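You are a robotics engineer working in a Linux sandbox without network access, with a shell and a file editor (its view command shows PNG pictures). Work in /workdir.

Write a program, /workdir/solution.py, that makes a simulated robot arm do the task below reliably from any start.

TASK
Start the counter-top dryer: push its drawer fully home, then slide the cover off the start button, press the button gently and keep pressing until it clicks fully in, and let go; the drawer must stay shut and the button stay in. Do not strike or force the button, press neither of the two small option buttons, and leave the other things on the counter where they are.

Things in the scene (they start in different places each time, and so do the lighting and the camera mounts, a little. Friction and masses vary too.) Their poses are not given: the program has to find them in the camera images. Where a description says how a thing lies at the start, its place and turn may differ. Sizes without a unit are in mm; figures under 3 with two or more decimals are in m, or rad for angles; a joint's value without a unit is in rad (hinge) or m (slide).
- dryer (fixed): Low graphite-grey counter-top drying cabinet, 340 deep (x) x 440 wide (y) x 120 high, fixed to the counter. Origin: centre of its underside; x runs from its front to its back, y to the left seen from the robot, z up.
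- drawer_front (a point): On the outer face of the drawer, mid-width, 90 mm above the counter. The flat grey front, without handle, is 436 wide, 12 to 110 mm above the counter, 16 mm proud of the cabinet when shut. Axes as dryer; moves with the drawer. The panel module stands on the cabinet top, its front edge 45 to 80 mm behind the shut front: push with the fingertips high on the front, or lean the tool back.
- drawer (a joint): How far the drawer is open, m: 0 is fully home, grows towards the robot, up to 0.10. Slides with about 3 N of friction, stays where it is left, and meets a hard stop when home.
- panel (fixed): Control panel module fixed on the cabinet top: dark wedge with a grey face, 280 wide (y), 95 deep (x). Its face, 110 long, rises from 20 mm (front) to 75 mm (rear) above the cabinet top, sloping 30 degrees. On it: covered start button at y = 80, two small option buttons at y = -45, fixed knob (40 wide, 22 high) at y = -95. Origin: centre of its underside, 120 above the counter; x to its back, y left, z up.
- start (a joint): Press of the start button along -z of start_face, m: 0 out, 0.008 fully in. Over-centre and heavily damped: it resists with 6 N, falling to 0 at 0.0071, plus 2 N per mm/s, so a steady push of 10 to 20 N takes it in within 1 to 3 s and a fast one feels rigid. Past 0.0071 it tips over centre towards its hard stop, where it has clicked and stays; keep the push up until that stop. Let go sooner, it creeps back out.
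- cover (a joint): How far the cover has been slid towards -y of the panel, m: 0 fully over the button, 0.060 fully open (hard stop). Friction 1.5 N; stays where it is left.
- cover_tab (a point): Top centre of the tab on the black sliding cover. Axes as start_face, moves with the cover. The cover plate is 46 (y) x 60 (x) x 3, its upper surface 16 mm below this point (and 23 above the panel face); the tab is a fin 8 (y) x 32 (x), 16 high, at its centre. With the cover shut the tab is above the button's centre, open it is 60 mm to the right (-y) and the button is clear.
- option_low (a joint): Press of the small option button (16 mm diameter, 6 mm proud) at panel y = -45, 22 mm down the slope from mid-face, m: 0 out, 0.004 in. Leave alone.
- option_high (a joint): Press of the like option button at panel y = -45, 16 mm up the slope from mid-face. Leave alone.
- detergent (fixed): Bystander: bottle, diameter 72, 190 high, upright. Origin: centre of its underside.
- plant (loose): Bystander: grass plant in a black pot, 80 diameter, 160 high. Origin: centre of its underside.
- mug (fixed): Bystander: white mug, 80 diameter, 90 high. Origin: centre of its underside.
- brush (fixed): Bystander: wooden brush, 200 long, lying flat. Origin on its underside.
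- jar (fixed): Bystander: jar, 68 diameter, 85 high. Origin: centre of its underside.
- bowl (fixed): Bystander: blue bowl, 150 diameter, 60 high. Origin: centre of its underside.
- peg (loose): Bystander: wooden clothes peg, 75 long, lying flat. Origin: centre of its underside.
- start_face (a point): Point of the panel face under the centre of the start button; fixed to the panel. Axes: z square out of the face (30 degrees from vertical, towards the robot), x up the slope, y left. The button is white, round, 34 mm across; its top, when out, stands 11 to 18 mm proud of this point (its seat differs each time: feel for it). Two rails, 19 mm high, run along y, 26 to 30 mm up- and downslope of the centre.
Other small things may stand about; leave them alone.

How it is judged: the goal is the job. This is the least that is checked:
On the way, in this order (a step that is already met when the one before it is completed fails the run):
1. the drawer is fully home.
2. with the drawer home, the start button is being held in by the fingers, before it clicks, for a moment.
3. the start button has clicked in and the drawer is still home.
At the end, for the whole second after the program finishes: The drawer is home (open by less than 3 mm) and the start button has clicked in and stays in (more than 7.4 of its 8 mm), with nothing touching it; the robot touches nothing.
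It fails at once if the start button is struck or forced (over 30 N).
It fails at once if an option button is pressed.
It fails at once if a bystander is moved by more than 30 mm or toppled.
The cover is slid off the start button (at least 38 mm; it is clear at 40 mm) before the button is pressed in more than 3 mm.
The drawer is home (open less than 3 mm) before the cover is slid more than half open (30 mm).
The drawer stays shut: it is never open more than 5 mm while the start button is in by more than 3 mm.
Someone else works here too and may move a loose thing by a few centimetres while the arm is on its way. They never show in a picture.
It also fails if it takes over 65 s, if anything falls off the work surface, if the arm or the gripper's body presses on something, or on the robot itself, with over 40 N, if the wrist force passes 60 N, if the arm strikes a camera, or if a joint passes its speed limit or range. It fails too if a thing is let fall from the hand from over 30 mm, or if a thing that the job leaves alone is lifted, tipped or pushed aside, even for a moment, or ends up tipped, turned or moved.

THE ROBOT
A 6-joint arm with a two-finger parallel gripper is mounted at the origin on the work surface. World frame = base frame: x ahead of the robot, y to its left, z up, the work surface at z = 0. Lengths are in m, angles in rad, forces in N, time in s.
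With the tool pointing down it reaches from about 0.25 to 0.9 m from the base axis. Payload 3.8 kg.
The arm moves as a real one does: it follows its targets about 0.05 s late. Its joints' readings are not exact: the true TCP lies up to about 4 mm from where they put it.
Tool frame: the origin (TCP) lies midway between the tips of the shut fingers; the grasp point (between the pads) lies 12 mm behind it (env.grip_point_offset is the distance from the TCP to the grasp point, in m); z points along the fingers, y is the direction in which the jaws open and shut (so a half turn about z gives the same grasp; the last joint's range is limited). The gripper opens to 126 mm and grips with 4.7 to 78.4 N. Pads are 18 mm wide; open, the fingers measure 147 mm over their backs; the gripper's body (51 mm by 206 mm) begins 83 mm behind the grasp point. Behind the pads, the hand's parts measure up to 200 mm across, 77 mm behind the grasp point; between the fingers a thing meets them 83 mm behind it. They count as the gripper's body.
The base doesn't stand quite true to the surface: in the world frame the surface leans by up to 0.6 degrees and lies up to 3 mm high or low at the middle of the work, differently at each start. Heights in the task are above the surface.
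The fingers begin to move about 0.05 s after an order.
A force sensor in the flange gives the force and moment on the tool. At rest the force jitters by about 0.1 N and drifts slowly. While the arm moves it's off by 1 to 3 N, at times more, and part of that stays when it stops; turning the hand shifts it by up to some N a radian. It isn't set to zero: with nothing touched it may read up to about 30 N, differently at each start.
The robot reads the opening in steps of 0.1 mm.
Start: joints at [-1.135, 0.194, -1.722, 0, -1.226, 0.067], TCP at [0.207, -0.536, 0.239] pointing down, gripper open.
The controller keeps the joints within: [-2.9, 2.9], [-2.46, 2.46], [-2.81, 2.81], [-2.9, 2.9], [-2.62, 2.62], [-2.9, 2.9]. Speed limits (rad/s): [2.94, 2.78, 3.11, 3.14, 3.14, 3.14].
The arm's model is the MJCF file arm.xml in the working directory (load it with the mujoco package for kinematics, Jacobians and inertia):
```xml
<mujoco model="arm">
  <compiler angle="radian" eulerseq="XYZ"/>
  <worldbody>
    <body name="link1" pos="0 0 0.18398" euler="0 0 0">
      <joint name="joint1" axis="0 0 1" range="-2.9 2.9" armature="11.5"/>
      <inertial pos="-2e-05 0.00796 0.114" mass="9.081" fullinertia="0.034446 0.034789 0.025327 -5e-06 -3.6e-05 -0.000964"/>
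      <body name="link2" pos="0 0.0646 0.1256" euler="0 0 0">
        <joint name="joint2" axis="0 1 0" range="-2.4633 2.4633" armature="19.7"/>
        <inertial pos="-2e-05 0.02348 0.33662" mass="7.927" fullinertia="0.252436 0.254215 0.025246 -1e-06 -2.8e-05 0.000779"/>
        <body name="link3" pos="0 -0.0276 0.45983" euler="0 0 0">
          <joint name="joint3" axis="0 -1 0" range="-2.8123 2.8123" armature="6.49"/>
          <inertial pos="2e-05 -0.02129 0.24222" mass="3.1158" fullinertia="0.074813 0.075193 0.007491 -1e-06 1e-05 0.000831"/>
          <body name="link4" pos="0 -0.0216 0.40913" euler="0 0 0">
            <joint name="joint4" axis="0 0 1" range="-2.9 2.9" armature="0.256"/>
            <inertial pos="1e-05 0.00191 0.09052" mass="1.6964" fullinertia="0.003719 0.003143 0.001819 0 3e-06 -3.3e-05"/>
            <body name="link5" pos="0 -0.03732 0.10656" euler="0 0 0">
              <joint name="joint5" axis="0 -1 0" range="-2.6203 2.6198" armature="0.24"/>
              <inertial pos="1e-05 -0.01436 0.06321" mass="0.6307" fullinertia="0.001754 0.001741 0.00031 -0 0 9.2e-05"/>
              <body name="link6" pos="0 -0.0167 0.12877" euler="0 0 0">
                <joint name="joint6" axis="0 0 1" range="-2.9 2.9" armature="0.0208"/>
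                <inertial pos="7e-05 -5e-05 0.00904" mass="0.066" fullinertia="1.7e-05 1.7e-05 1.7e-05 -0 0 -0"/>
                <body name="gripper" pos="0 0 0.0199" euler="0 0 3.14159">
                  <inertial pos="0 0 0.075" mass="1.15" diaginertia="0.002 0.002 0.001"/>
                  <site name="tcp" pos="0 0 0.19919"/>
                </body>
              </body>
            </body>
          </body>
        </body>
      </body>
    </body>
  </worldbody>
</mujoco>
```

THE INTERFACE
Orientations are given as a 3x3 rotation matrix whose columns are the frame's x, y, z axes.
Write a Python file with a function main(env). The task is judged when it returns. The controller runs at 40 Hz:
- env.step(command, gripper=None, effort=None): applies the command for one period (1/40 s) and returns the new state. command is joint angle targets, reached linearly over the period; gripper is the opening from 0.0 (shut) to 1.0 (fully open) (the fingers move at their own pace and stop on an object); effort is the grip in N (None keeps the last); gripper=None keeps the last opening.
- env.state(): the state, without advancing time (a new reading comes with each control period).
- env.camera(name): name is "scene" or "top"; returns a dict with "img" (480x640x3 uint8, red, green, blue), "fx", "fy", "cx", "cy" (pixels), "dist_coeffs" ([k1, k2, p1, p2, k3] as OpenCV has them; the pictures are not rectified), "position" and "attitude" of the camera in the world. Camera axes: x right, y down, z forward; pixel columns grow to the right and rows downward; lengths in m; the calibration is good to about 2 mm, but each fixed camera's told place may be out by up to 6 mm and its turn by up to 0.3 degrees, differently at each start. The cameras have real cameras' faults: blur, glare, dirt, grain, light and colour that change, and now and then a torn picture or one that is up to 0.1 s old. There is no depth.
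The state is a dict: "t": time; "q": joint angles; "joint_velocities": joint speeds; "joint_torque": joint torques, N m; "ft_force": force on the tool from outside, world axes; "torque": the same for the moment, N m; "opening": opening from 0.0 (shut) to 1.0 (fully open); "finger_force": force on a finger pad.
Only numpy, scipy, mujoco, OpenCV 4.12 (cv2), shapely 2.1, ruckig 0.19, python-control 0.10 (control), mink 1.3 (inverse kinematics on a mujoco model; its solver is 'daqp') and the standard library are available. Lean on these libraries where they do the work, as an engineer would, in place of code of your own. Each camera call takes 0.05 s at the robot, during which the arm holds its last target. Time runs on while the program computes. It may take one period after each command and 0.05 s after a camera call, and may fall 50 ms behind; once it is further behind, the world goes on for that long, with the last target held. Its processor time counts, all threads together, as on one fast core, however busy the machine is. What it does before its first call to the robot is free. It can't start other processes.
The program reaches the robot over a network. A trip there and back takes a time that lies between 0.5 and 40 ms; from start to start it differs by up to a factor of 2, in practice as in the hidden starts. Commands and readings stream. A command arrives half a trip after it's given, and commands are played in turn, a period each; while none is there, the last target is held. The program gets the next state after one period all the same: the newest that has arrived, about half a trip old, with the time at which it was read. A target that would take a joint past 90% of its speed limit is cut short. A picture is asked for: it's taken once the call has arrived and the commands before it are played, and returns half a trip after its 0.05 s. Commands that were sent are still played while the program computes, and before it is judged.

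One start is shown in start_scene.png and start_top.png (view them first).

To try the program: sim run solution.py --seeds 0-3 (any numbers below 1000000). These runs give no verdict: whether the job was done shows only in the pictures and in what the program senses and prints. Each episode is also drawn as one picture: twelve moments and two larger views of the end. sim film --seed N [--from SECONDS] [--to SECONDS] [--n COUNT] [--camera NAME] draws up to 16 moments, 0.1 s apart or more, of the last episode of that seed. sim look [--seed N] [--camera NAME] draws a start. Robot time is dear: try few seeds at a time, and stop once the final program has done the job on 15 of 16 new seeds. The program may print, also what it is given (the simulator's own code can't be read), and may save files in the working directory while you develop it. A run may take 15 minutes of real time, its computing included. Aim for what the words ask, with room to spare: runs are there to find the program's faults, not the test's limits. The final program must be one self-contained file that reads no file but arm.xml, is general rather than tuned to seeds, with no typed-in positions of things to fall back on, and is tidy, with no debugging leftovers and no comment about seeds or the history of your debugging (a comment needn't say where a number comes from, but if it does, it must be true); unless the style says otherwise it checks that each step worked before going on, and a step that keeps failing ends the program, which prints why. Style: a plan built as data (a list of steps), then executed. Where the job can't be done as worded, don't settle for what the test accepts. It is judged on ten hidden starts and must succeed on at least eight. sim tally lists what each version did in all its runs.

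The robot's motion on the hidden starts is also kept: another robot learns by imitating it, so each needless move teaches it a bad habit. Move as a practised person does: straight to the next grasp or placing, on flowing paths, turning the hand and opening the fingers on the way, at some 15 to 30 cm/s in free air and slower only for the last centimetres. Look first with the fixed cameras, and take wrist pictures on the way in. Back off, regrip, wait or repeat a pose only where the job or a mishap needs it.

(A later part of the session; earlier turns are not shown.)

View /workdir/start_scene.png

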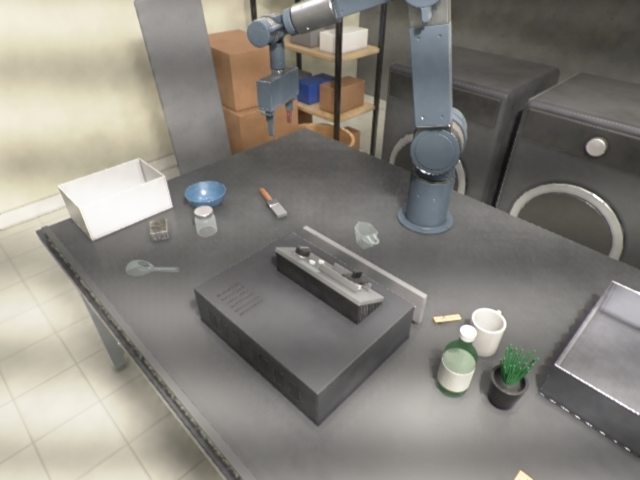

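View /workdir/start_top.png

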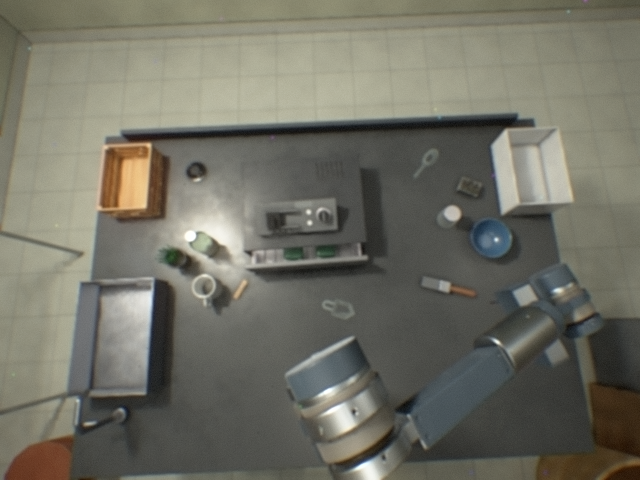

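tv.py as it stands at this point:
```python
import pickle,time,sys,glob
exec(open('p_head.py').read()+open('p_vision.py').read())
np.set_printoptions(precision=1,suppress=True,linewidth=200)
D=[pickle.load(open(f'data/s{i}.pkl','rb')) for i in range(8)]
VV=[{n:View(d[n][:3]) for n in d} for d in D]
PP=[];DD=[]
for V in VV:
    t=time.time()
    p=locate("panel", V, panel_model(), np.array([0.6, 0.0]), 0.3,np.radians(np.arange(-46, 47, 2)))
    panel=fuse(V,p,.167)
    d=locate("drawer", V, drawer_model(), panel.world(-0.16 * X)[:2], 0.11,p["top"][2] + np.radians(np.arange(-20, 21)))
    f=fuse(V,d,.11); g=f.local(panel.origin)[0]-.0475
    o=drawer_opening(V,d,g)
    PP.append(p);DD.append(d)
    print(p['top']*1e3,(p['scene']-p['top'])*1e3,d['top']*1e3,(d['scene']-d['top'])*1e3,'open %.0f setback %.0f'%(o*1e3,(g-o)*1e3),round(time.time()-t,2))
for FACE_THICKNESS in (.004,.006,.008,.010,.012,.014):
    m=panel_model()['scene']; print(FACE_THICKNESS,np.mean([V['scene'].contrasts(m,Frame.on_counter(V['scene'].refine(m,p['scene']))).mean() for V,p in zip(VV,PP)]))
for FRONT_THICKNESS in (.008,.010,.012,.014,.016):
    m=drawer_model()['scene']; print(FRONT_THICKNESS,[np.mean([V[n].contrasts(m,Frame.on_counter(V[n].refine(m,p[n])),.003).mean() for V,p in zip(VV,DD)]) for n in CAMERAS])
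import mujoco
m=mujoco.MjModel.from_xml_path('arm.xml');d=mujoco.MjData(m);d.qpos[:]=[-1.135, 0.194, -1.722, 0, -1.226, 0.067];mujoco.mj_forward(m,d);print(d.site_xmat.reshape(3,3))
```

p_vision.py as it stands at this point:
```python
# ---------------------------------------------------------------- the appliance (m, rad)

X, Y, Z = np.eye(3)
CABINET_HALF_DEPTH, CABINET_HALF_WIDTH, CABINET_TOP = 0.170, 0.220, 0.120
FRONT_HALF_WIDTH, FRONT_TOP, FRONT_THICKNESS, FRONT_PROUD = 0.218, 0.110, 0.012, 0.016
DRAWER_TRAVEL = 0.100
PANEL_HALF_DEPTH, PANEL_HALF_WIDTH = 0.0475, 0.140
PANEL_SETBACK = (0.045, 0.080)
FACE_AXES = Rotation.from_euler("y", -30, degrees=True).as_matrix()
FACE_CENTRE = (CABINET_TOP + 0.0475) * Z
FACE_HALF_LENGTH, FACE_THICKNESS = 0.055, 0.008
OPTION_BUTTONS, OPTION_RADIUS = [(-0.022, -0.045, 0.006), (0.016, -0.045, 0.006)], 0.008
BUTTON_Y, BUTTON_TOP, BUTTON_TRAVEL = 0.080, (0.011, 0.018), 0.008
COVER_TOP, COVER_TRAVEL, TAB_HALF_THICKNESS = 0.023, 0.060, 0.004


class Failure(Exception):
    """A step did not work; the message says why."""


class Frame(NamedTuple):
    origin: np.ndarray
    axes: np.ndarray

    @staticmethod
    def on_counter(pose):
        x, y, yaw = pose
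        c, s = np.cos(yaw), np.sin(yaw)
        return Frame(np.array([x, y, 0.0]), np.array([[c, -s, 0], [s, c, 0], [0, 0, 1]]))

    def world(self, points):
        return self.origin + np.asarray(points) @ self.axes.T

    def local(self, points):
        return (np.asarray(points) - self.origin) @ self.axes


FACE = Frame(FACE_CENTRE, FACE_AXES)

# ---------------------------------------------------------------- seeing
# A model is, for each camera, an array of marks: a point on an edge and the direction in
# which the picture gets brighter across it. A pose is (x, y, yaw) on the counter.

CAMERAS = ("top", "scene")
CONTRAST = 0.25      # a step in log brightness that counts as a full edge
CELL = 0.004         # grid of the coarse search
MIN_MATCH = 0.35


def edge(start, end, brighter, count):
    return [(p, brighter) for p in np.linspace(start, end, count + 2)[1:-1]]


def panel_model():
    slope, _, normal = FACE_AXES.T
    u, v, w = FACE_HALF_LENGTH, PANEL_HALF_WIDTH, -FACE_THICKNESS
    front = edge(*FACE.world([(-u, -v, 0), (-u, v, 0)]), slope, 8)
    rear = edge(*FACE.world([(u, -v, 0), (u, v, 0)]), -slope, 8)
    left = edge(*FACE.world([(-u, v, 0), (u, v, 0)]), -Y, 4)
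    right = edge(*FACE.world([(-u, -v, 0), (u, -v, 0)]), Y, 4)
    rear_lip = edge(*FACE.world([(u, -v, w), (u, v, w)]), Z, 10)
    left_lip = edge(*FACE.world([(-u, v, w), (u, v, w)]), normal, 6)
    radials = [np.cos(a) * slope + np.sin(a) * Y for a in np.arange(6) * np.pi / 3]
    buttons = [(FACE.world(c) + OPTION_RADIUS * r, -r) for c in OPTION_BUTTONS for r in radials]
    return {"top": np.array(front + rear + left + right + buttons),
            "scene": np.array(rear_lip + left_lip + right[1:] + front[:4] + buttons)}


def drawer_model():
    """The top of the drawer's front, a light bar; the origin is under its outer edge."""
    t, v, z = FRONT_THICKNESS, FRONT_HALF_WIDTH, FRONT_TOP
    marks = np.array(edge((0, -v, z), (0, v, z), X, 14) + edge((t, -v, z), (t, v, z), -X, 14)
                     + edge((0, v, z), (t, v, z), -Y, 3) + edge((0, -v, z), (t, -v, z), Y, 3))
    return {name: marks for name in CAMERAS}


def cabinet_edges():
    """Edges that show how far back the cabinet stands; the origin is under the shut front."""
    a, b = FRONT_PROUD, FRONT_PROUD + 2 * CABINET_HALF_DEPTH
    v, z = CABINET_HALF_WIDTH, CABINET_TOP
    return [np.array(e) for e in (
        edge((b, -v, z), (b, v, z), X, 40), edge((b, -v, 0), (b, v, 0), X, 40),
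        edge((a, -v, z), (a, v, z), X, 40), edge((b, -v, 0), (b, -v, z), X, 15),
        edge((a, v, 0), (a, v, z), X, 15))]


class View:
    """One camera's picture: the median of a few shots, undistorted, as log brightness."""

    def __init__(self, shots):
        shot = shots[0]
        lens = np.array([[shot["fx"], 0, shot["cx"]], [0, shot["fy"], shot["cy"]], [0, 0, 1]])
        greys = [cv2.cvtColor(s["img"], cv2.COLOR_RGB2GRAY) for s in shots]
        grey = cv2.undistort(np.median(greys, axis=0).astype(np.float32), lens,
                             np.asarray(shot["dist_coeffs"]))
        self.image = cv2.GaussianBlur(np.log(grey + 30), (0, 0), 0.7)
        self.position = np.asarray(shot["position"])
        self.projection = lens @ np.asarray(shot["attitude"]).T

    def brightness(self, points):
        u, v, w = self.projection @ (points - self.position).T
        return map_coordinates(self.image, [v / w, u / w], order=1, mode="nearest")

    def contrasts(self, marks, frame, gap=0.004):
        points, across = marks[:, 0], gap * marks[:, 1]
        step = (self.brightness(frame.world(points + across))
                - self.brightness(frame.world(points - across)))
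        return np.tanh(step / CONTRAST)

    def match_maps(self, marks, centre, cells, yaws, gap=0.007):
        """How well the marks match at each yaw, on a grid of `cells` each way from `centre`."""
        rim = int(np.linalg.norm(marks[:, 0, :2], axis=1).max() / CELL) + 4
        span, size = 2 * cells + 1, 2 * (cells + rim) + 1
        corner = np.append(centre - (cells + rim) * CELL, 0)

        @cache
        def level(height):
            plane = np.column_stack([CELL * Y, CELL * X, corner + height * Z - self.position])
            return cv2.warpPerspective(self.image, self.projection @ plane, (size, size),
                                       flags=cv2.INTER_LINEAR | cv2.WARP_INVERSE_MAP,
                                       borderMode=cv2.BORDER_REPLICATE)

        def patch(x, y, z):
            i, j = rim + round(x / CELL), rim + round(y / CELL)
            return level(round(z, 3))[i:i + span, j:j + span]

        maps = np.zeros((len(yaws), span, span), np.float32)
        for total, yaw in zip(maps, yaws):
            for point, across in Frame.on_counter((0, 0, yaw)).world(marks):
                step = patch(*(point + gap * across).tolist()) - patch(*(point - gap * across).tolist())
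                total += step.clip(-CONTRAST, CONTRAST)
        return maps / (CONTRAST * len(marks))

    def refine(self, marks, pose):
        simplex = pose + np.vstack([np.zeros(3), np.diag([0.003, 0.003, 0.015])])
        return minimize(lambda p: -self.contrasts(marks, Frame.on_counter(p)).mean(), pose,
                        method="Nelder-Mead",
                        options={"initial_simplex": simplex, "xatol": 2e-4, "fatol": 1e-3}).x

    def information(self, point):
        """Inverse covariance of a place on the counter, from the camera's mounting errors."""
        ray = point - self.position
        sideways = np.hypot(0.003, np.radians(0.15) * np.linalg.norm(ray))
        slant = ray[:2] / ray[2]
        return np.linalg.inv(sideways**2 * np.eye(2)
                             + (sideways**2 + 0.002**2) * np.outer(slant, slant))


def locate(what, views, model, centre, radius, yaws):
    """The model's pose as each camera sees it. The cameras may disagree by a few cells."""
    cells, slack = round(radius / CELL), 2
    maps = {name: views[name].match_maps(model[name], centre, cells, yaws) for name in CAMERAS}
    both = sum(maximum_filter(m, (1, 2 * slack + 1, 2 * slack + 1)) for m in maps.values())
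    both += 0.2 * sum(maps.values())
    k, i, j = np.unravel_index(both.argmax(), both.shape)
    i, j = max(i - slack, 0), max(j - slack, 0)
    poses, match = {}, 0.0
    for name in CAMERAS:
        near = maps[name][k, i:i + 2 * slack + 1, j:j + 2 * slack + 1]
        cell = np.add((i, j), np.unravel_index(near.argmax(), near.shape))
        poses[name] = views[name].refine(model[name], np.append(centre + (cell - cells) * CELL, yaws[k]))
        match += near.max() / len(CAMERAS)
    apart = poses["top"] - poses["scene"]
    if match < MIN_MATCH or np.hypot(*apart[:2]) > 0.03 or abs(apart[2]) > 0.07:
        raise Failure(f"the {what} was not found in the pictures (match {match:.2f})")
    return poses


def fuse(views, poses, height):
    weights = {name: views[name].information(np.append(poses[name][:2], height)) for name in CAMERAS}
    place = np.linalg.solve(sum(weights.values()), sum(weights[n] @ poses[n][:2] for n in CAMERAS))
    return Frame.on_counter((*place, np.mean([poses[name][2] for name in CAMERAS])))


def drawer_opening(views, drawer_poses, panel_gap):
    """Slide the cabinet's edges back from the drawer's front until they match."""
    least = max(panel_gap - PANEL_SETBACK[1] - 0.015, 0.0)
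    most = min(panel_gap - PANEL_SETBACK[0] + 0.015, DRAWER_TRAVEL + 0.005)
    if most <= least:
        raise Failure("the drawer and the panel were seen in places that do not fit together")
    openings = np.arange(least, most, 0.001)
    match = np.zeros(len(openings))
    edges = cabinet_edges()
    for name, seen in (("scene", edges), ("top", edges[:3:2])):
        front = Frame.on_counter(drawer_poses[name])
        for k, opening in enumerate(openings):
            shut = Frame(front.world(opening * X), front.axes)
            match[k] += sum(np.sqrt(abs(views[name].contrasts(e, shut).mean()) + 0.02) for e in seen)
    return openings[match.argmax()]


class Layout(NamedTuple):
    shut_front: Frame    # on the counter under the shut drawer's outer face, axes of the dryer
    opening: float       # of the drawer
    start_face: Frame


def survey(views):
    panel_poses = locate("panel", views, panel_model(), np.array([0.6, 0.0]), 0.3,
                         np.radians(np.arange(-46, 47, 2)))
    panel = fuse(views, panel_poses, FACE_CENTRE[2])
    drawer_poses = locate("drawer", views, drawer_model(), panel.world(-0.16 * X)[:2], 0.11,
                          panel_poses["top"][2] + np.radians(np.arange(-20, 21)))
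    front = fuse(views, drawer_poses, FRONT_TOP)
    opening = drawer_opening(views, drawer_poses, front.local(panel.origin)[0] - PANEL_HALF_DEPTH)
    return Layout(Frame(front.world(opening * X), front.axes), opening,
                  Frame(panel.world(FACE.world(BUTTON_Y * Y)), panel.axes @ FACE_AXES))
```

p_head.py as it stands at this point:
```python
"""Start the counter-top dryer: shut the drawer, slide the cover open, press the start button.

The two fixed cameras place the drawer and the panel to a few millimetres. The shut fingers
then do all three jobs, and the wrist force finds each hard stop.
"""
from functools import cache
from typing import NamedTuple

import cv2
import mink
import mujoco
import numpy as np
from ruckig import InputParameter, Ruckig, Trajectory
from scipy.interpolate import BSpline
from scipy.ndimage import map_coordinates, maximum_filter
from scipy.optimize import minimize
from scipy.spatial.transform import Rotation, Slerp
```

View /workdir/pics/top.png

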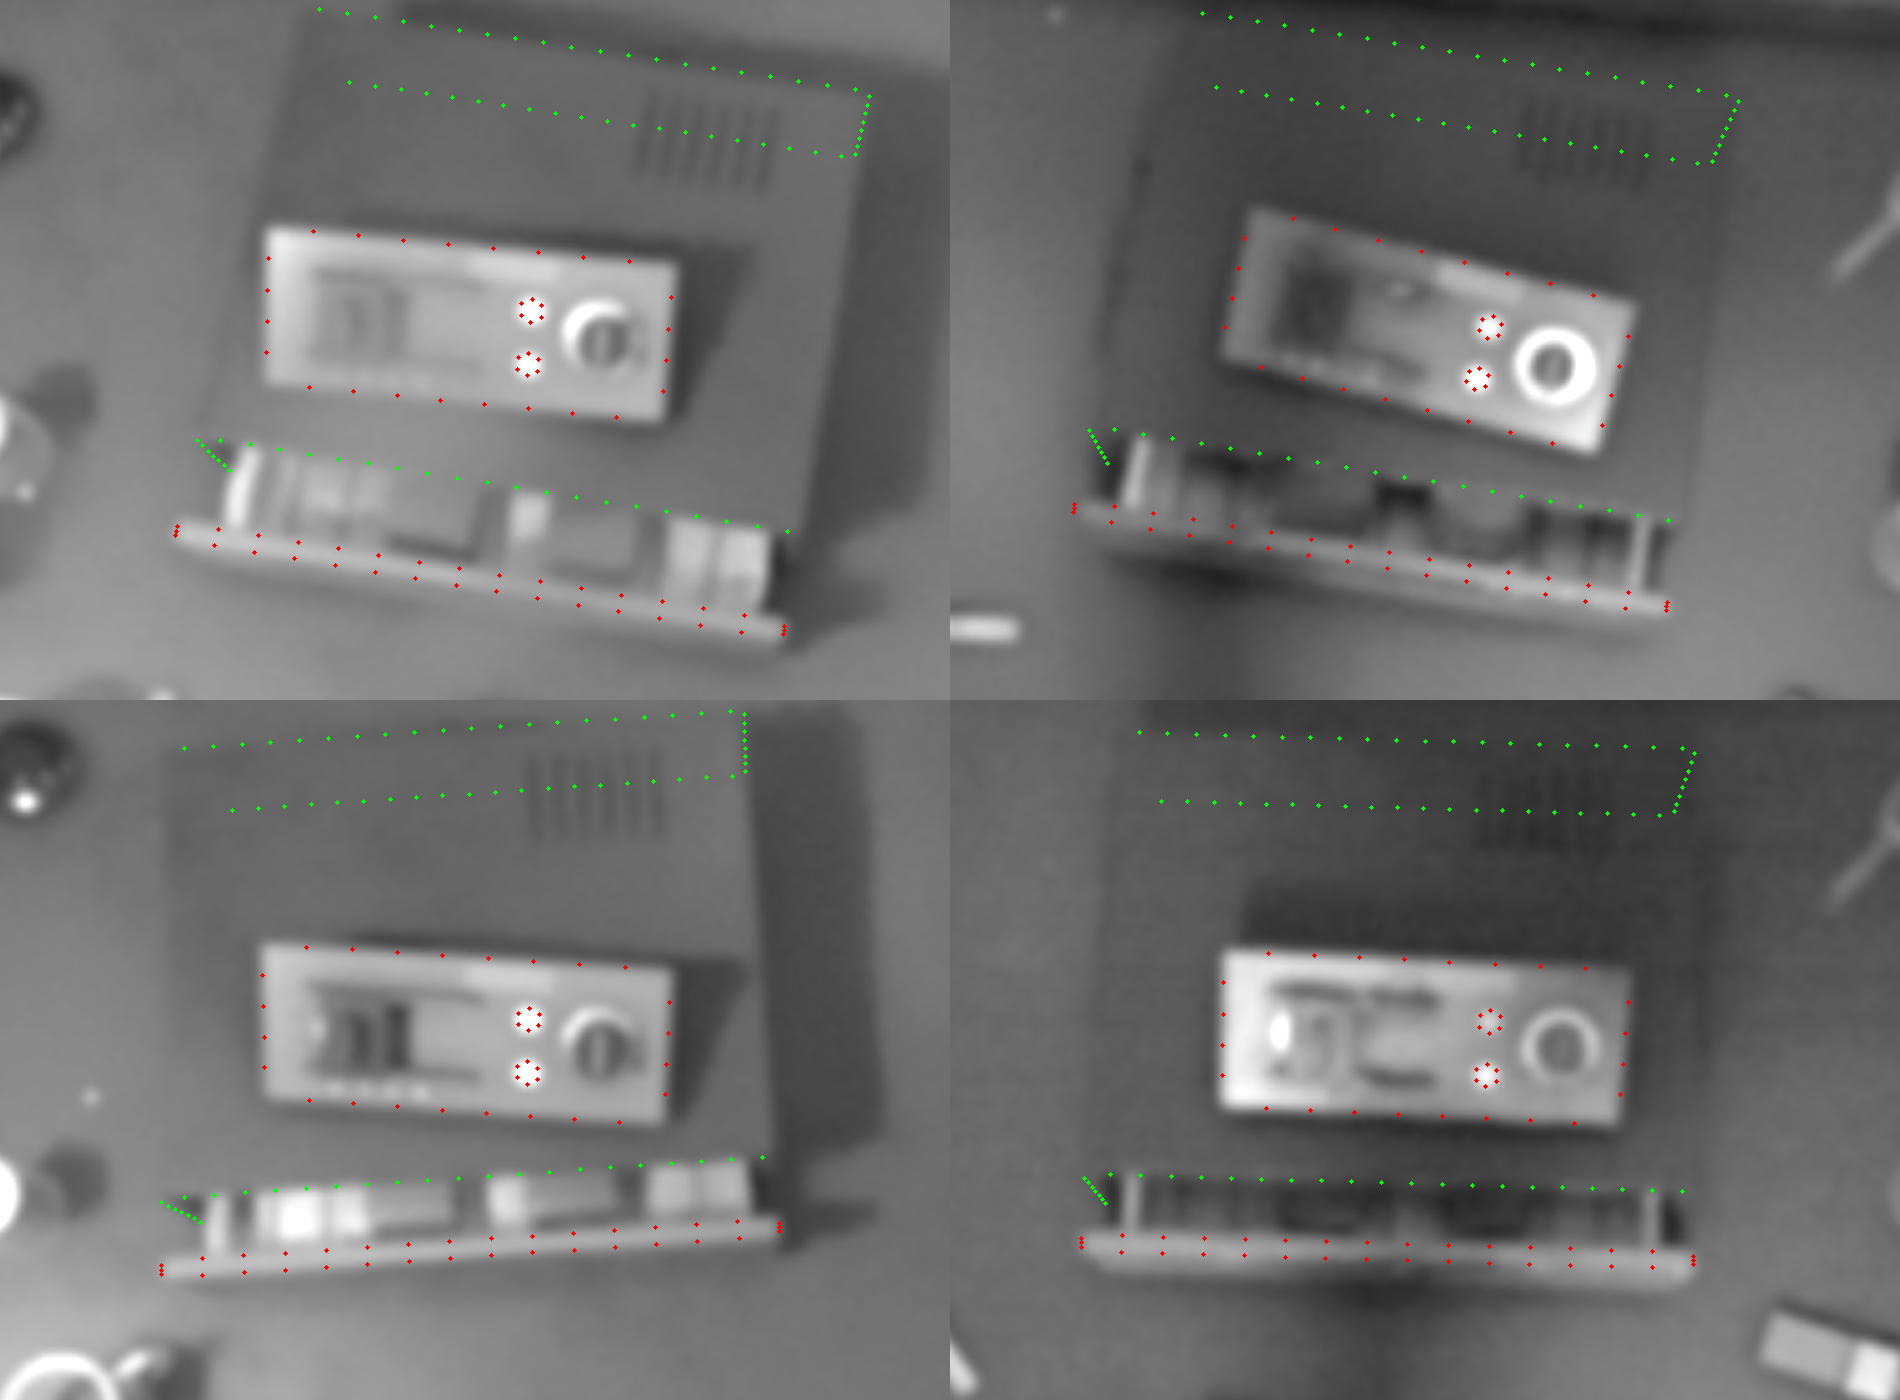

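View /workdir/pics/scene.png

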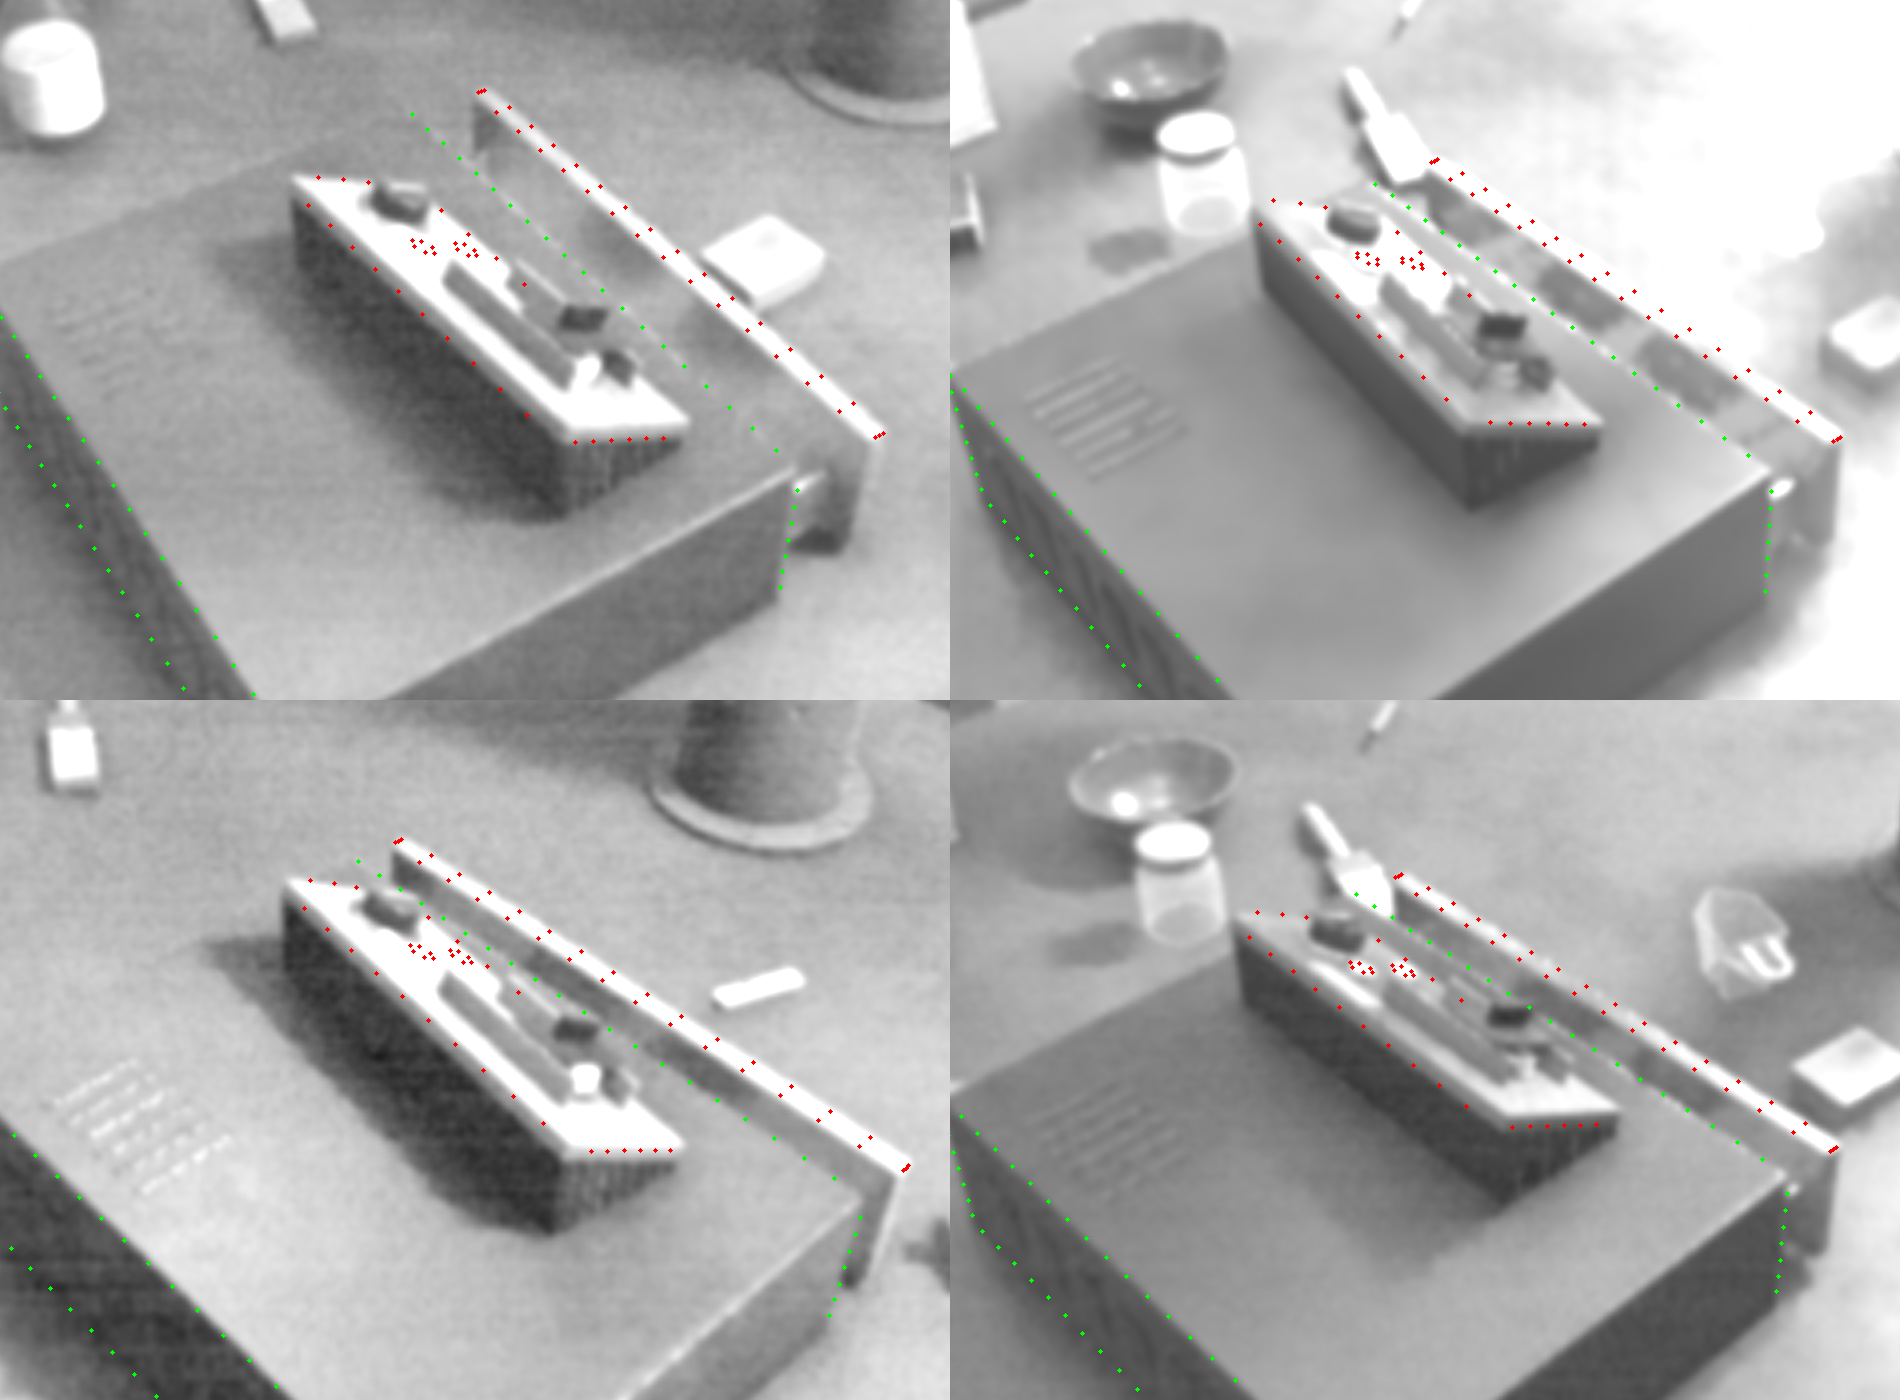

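```bash
cd /workdir; python - <<'E'
s=open('p_vision.py').read()
s=s.replace('''    radials =''','''    rim = edge(*FACE.world([(-u, v, 0), (u, v, 0)]), normal, 3)
    a, b, z = WEDGE_HALF_DEPTH, WEDGE_HALF_WIDTH, CABINET_TOP
    wedge = (edge((a, -b, z), (a, b, z), X, 8) + edge((-a, b, z), (a, b, z), Y, 6)
             + edge((a, -b, z), (a, -b, z + 0.06), -Y, 5))
    radials =''').replace("rear_lip + left_lip + right[1:] + front[:4] + buttons","rear_lip + left_lip + rim + wedge + right[1:] + front[:3] + buttons")
s=s.replace("PANEL_SETBACK = (","WEDGE_HALF_DEPTH, WEDGE_HALF_WIDTH = 0.0475, 0.140\nPANEL_SETBACK = (").replace("0.055, 0.008","0.055, 0.010").replace("0.110, 0.012","0.110, 0.014")
open('p_vision.py','w').write(s)
t=open('tv.py').read().split('for FACE_THICKNESS')[0]
open('tv.py','w').write(t)
open('tv2.py','w').write(t+'''
R=[]
for FACE_THICKNESS in (.006,.008,.010,.012):
 for WEDGE_HALF_DEPTH in (.0425,.045,.0475,.05):
  for WEDGE_HALF_WIDTH in (.134,.137,.14):
    m=panel_model()['scene']; P=[V['scene'].refine(m,p['scene']) for V,p in zip(VV,PP)]
    e=np.array([(q-p['top'])-(d['scene']-d['top']) for q,p,d in zip(P,PP,DD)])*1e3
    R.append((np.mean([V['scene'].contrasts(m,Frame.on_counter(p)).mean() for V,p in zip(VV,P)]),FACE_THICKNESS,WEDGE_HALF_DEPTH,WEDGE_HALF_WIDTH,e.mean(0),e.std(0)))
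for r in sorted(R,key=lambda r:-r[0])[:12]: print(*r)
''')
E
python tv2.py
```

```text
[ 616.2  100.1 -127.5] [-16.3  -5.8  12.8] [ 440.3  100.2 -188.5] [-16.7  -4.    4.6] open 59 setback 65 0.52
[642.9  17.  -76. ] [13.8 -2.6 -0.5] [488.2  31.3 -40.5] [13.2 -2.7 -4. ] open 43 setback 66 0.48
[ 642.9  -68.  -503. ] [-5.  11.4 24.4] [ 486.7  -25.2 -374.1] [-1.6  9.7  8.8] open 40 setback 71 0.49
[587.1  32.2 -10.4] [ 2.6  5.1 -1.1] [428.1  19.   99.1] [ 6.3 11.9  7.6] open 49 setback 63 0.49
[ 640.5  -37.  -182.9] [ 1.8 -4.1  4.1] [479.5  -9.2 -86.1] [-2.8 -6.5  2.5] open 52 setback 65 0.49
[ 546.2  145.8 -170.8] [ 1.5 -2.9  8. ] [400.1 160.4 -32. ] [ 0.9 -4.1 14.4] open 40 setback 59 0.49
[609.5 -42.8 -24.8] [  6.7  -2.8 -12.2] [462.1 -20.4  -6.5] [ 5.8 -1.1 -7.2] open 39 setback 62 0.49
[564.2 108.3  18.9] [-6.8 -0.9 -4.8] [421.8  88.7 -77.4] [-4.9  2.1  4.5] open 30 setback 62 0.49
0.5979983 0.01 0.05 0.137 [-0.5  0.4  3.1] [ 2.6  3.2 12.9]
0.5945266 0.01 0.05 0.14 [-0.9 -0.7 -2.2] [ 2.6  2.9 15.1]
0.59450483 0.008 0.05 0.137 [ 0.3  0.3 -3.7] [ 2.6  2.7 14.9]
0.5944536 0.006 0.05 0.137 [  0.4   0.1 -10.1] [ 2.4  2.5 20.2]
0.590996 0.012 0.05 0.137 [-1.5  0.2 10.1] [ 2.5  3.3 11.6]
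0.5894806 0.012 0.05 0.14 [-1.7 -0.6  5.2] [ 2.5  2.9 14.7]
0.58936286 0.006 0.05 0.14 [  0.2  -0.9 -15.7] [ 2.3  2.1 21. ]
0.5887227 0.008 0.05 0.14 [-0.1 -0.7 -8. ] [ 2.6  2.6 14.8]
0.58133036 0.01 0.0475 0.14 [-0.3 -0.9  1. ] [ 2.6  2.9 10.5]
0.5809066 0.008 0.0475 0.14 [ 0.8 -0.8 -6.2] [ 2.6  2.5 14.1]
0.5804715 0.01 0.05 0.134 [-0.1  1.3  8.6] [ 2.6  3.  13.2]
0.58017147 0.008 0.0475 0.137 [ 1.   0.2 -2.2] [ 2.7  2.8 13.1]
```

```bash
cd /workdir; sed -i '/^WEDGE_HALF_DEPTH/d; s/WEDGE_HALF_DEPTH, WEDGE_HALF_WIDTH, CABINET_TOP/PANEL_HALF_DEPTH, PANEL_HALF_WIDTH, CABINET_TOP/' p_vision.py
cat > p_arm.py <<'E'

# ---------------------------------------------------------------- moving

PERIOD = 1 / 40
ACCELERATION, JERK = 0.6, 5.0
BUMP_FORCE = 15.0


class Arm:
    """Streams tool poses to the robot with the fingers shut, and reads the wrist force."""

    def __init__(self, env):
        self.env = env
        self.model = mujoco.MjModel.from_xml_path("arm.xml")
        self.aim, self.actual = mink.Configuration(self.model), mink.Configuration(self.model)
        self.task = mink.FrameTask("tcp", "site", position_cost=1.0, orientation_cost=0.3)
        self.limits = [mink.ConfigurationLimit(self.model)]
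        self.state = env.state()
        self.aim.update(self.state["q"])
        start = self.aim.get_transform_frame_to_world("tcp", "site")
        self.target, self.axes = start.translation(), start.rotation().as_matrix()
        self.speed = 0.0
        self.readings = [np.array(self.state["ft_force"])]
        self.tare()

    def tare(self):
        self.zero = np.mean(self.readings[-4:], axis=0)

    def force(self):
        return self.readings[-1] - self.zero

    def position(self):
        self.actual.update(self.state["q"])
        return self.actual.get_transform_frame_to_world("tcp", "site").translation()

    def step(self, target, axes=None):
        self.speed = np.linalg.norm(target - self.target) / PERIOD
        self.target, self.axes = target, self.axes if axes is None else axes
        self.task.set_target(mink.SE3.from_rotation_and_translation(mink.SO3.from_matrix(self.axes), target))
        for _ in range(2):
            change = mink.solve_ik(self.aim, [self.task], 1.0, "daqp", damping=1e-8, limits=self.limits)
            self.aim.integrate_inplace(change, 1.0)
        if np.linalg.norm(self.task.compute_error(self.aim)[:3]) > 0.002:
            raise Failure("the place is out of the arm's reach")
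        self.state = self.env.step(self.aim.q, gripper=0.0)
        self.readings.append(np.array(self.state["ft_force"]))

    def path(self, via, axes, speed, end_speed):
        """Poses, one a period, along a spline that rounds the corners at the via points."""
        points = np.vstack([self.target, via])
        degree = min(len(points) - 1, 2)
        knots = np.pad(np.linspace(0, 1, len(points) - degree + 1), degree, mode="edge")
        curve = BSpline(knots, points, degree)(np.linspace(0, 1, 1000))
        arc = np.append(0, np.linalg.norm(np.diff(curve, axis=0), axis=1).cumsum())
        motion, timing = InputParameter(1), Trajectory(1)
        motion.current_velocity = [self.speed]
        motion.target_position, motion.target_velocity = [arc[-1]], [end_speed]
        motion.max_velocity, motion.max_acceleration, motion.max_jerk = [speed], [ACCELERATION], [JERK]
        Ruckig(1).calculate(motion, timing)
        times = PERIOD * np.arange(1, timing.duration / PERIOD + 1)
        along = np.array([timing.at_time(t)[0][0] for t in times])
        share = np.clip(along / (0.9 * arc[-1]), 0, 1)
        turn = Slerp([0, 1], Rotation.from_matrix([self.axes, axes]))
        spline = interp1d(arc, curve, axis=0, fill_value="extrapolate")
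        return zip(spline(along), turn(share**2 * (3 - 2 * share)).as_matrix())

E
sed -i 's/import BSpline/import BSpline, interp1d/' p_head.py
cat > p_log.py <<'E'

import pickle
class Rec:
    def __init__(s,env): s.env=env; s.log=[]; s.shots={'top':[],'scene':[]}
    def state(s): return s.env.state()
    def camera(s,n):
        c=s.env.camera(n); s.shots[n].append(c); return c
    def step(s,q,**k):
        st=s.env.step(q,**k); s.log.append((np.array(q),st)); return st
    def save(s):
        tag='%06d'%(abs(s.shots['top'][0]['position'][0]*1e9)%1e6); print('tag',tag)
        pickle.dump(s.shots,open(f'data/c{tag}.pkl','wb')); pickle.dump(s.log,open(f'data/l{tag}.pkl','wb'))
E
cat > p_exp.py <<'E'
def main(env):
    env=Rec(env)
    try: go(env)
    finally: env.save()
def go(env):
    np.set_printoptions(precision=1,suppress=True)
    sh=[{n:env.camera(n) for n in CAMERAS} for _ in range(3)]
    L=survey({n:View([s[n] for s in sh]) for n in CAMERAS})
    a=Arm(env); print('t',a.state['t'],L.opening)
    def tr(via,axes,sp,es):
        a.tare()
        for p,R in a.path(via,axes,sp,es):
            a.step(p,R)
            if np.linalg.norm(a.force())>20: raise Failure('bump')
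        a.speed=es
    def feel(F,d,v,f,dist,name):
        d=F.axes@d; a.tare()
        for k in range(int(dist/v/PERIOD)):
            a.step(a.target+d*v*PERIOD)
            if -a.force()@d>f: break
        print(name,a.state['t'],F.local(a.position())*1e3,F.local(a.target)*1e3,a.force()@F.axes)
        for k in range(8): a.step(a.target)
        print('   ',F.local(a.position())*1e3,a.force()@F.axes)
    D=L.shut_front; S=L.start_face; flip=np.diag([1,-1,-1])
    Rd=D.axes@Rotation.from_euler('y',-10,degrees=True).as_matrix()@flip; Rs=S.axes@flip
    x=-L.opening-.009
    tr(D.world([(x-.06,-.12,.23),(x-.05,0,.092),(x-.012,0,.092)]),Rd,.28,.06)
    tr(D.world([(-.022,0,.092)]),Rd,.06,.012)
    feel(D,X,.012,6,.03,'drawer')
    tr([D.world((-.035,0,.10)),D.world((-.035,0,.17)),S.world((-.01,.027,.075)),S.world((0,.027,.030))],Rs,.25,0)
    tr(S.world([(0,-.033,.030)]),Rs,.06,.012)
    feel(S,-Y,.012,5,.03,'cover')
    tr([a.target+S.axes@[0,.003,0]],Rs,.05,0)
    feel(S,-Z,.008,3,.02,'plate')
    p=S.local(a.target)
    tr(S.world([p+[0,0,.006],p+[0,.042,.006],p+[0,.042,-.002]]),Rs,.1,.005)
    feel(S,-Z,.004,18,.025,'button')
    tr([a.target+S.axes@[0,0,.08]],Rs,.2,0)
E
cat p_head.py p_vision.py p_arm.py p_log.py p_exp.py > exp.py; sim run exp.py --seeds 0-1; ls pics
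```

```text
seed 0: stopped at 6.02 s: the program stopped with an error, or used up its computing time (6.02 s, 0.18 s of it while the program computed)
  peaks (forces smoothed over 0.04 s; joint_speed as a share of its limit): {'wrist_N': 31.04, 'joint_speed': 0.32}
  printed:
    Traceback (most recent call last):
      File "/workdir/exp.py", line 310, in main
        try: go(env)
             ~~^^^^^
      File "/workdir/exp.py", line 337, in go
        tr([D.world((-.035,0,.10)),D.world((-.035,0,.17)),S.world((-.01,.027,.075)),S.world((0,.027,.030))],Rs,.25,0)
        ~~^^^^^^^^^^^^^^^^^^^^^^^^^^^^^^^^^^^^^^^^^^^^^^^^^^^^^^^^^^^^^^^^^^^^^^^^^^^^^^^^^^^^^^^^^^^^^^^^^^^^^^^^^^^
      File "/workdir/exp.py", line 321, in tr
        if np.linalg.norm(a.force())>20: raise Failure('bump')
                                         ^^^^^^^^^^^^^^^^^^^^^
    program.Failure: bump
    t 0.5167 0.061737574916803636
    drawer 5.5917 [-12.3   0.   91.8] [-11.3  -0.   92. ] [-10.2  -1.4   3.4]
        [-12.1   0.   91.6] [-20.   -3.5  18.7]
    tag 150011
seed 1: stopped at 17.49 s: the program stopped with an error, or used up its computing time (17.49 s, 0.1 s of it while the program computed)
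  peaks (forces smoothed over 0.04 s; joint_speed as a share of its limit): {'wrist_N': 24.45, 'joint_speed': 0.28}
  printed:
    Traceback (most recent call last):
      File "/workdir/exp.py", line 310, in main
        try: go(env)
             ~~^^^^^
      File "/workdir/exp.py", line 345, in go
        tr([a.target+S.axes@[0,0,.08]],Rs,.2,0)
        ~~^^^^^^^^^^^^^^^^^^^^^^^^^^^^^^^^^^^^^
      File "/workdir/exp.py", line 321, in tr
        if np.linalg.norm(a.force())>20: raise Failure('bump')
                                         ^^^^^^^^^^^^^^^^^^^^^
    program.Failure: bump
    t 0.4417 0.04300875774365663
    drawer 5.5917 [-5.7 -0.2 91.8] [-4.3 -0.  92. ] [-6.6 -6.6  8.6]
        [-5.6 -0.2 91.8] [-10.8  -6.6  12.6]
    cover 10.6667 [  0.1 -56.8  30. ] [ -0.  -57.7  30. ] [-2.2  6.9  2.4]
        [  0.1 -56.9  30. ] [-2.8  9.   1.3]
    plate 11.8417 [  1.  -56.4  27.4] [ -0.  -54.7  24.4] [ 1.5 -7.6  4.2]
        [  0.1 -56.4  25.1] [ 4.  -4.7  5.5]
    button 17.0667 [  0.  -12.7   6. ] [  0.  -12.7   5.3] [-4.7 -4.5 19.1]
        [  0.  -12.7   5.9] [-5.3 -5.  23.6]
    tag 457982
seed 0 drawn, picture: /workdir/pics/film_10_0.png
seed 1 drawn, picture: /workdir/pics/film_10_1.png
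2 run
film_10_0.png
film_10_1.png
scene.png
top.png
```

View /workdir/pics/film_10_1.png

```bash
cd /workdir; cat > pl.py <<'E'
import pickle,sys,numpy as np,mujoco,cv2
m=mujoco.MjModel.from_xml_path('arm.xml');d=mujoco.MjData(m)
def fk(q):
    d.qpos[:]=q;mujoco.mj_kinematics(m,d);return d.site_xpos[0].copy(),d.site_xmat[0].reshape(3,3).copy()
rows=[]
for tag in sys.argv[1:]:
    L=pickle.load(open(f'data/l{tag}.pkl','rb'))
    t=np.array([s['t'] for q,s in L]);C=np.array([fk(q)[0] for q,s in L]);P=np.array([fk(s['q'])[0] for q,s in L])
    R=np.array([fk(q)[1]@np.diag([1,-1,-1]) for q,s in L]);F=np.array([s['ft_force'] for q,s in L]);F-=F[0]
    loc=lambda A:np.einsum('ni,nij->nj',A,R)
    v=np.linalg.norm(np.gradient(P,axis=0),axis=1)[:,None]*40
    for A,lo,hi,nm,st in((loc(F),-20,30,'F',5),(loc(P-C)*1e3,-3,3,'err mm',1),(v*100,0,35,'cm/s',10))[:3]:
        H=380 if nm=='F' else 160
        im=np.full((H,1900,3),255,np.uint8);X=lambda x:x/t[-1]*1850+40;Y=lambda y:H-(y-lo)/(hi-lo)*H
        for y in range(lo,hi,st): cv2.line(im,(0,int(Y(y))),(1900,int(Y(y))),(210,)*3);cv2.putText(im,str(y),(0,int(Y(y))),0,.4,(0,0,0))
        for x in range(int(t[-1])+1): cv2.line(im,(int(X(x)),0),(int(X(x)),H),(210,)*3);cv2.putText(im,str(x),(int(X(x)),12),0,.4,(0,0,0))
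        for k in range(A.shape[1]): cv2.polylines(im,[np.c_[X(t),Y(A[:,k])].astype(np.int32)],False,[(0,0,255),(0,160,0),(255,0,0)][k],1,cv2.LINE_AA)
        cv2.putText(im,tag+nm,(60,30),0,.6,(0,0,0));rows.append(im)
cv2.imwrite('pics/pl.png',np.vstack(rows))
E
python pl.py 150011 457982
```

View /workdir/pics/pl.png

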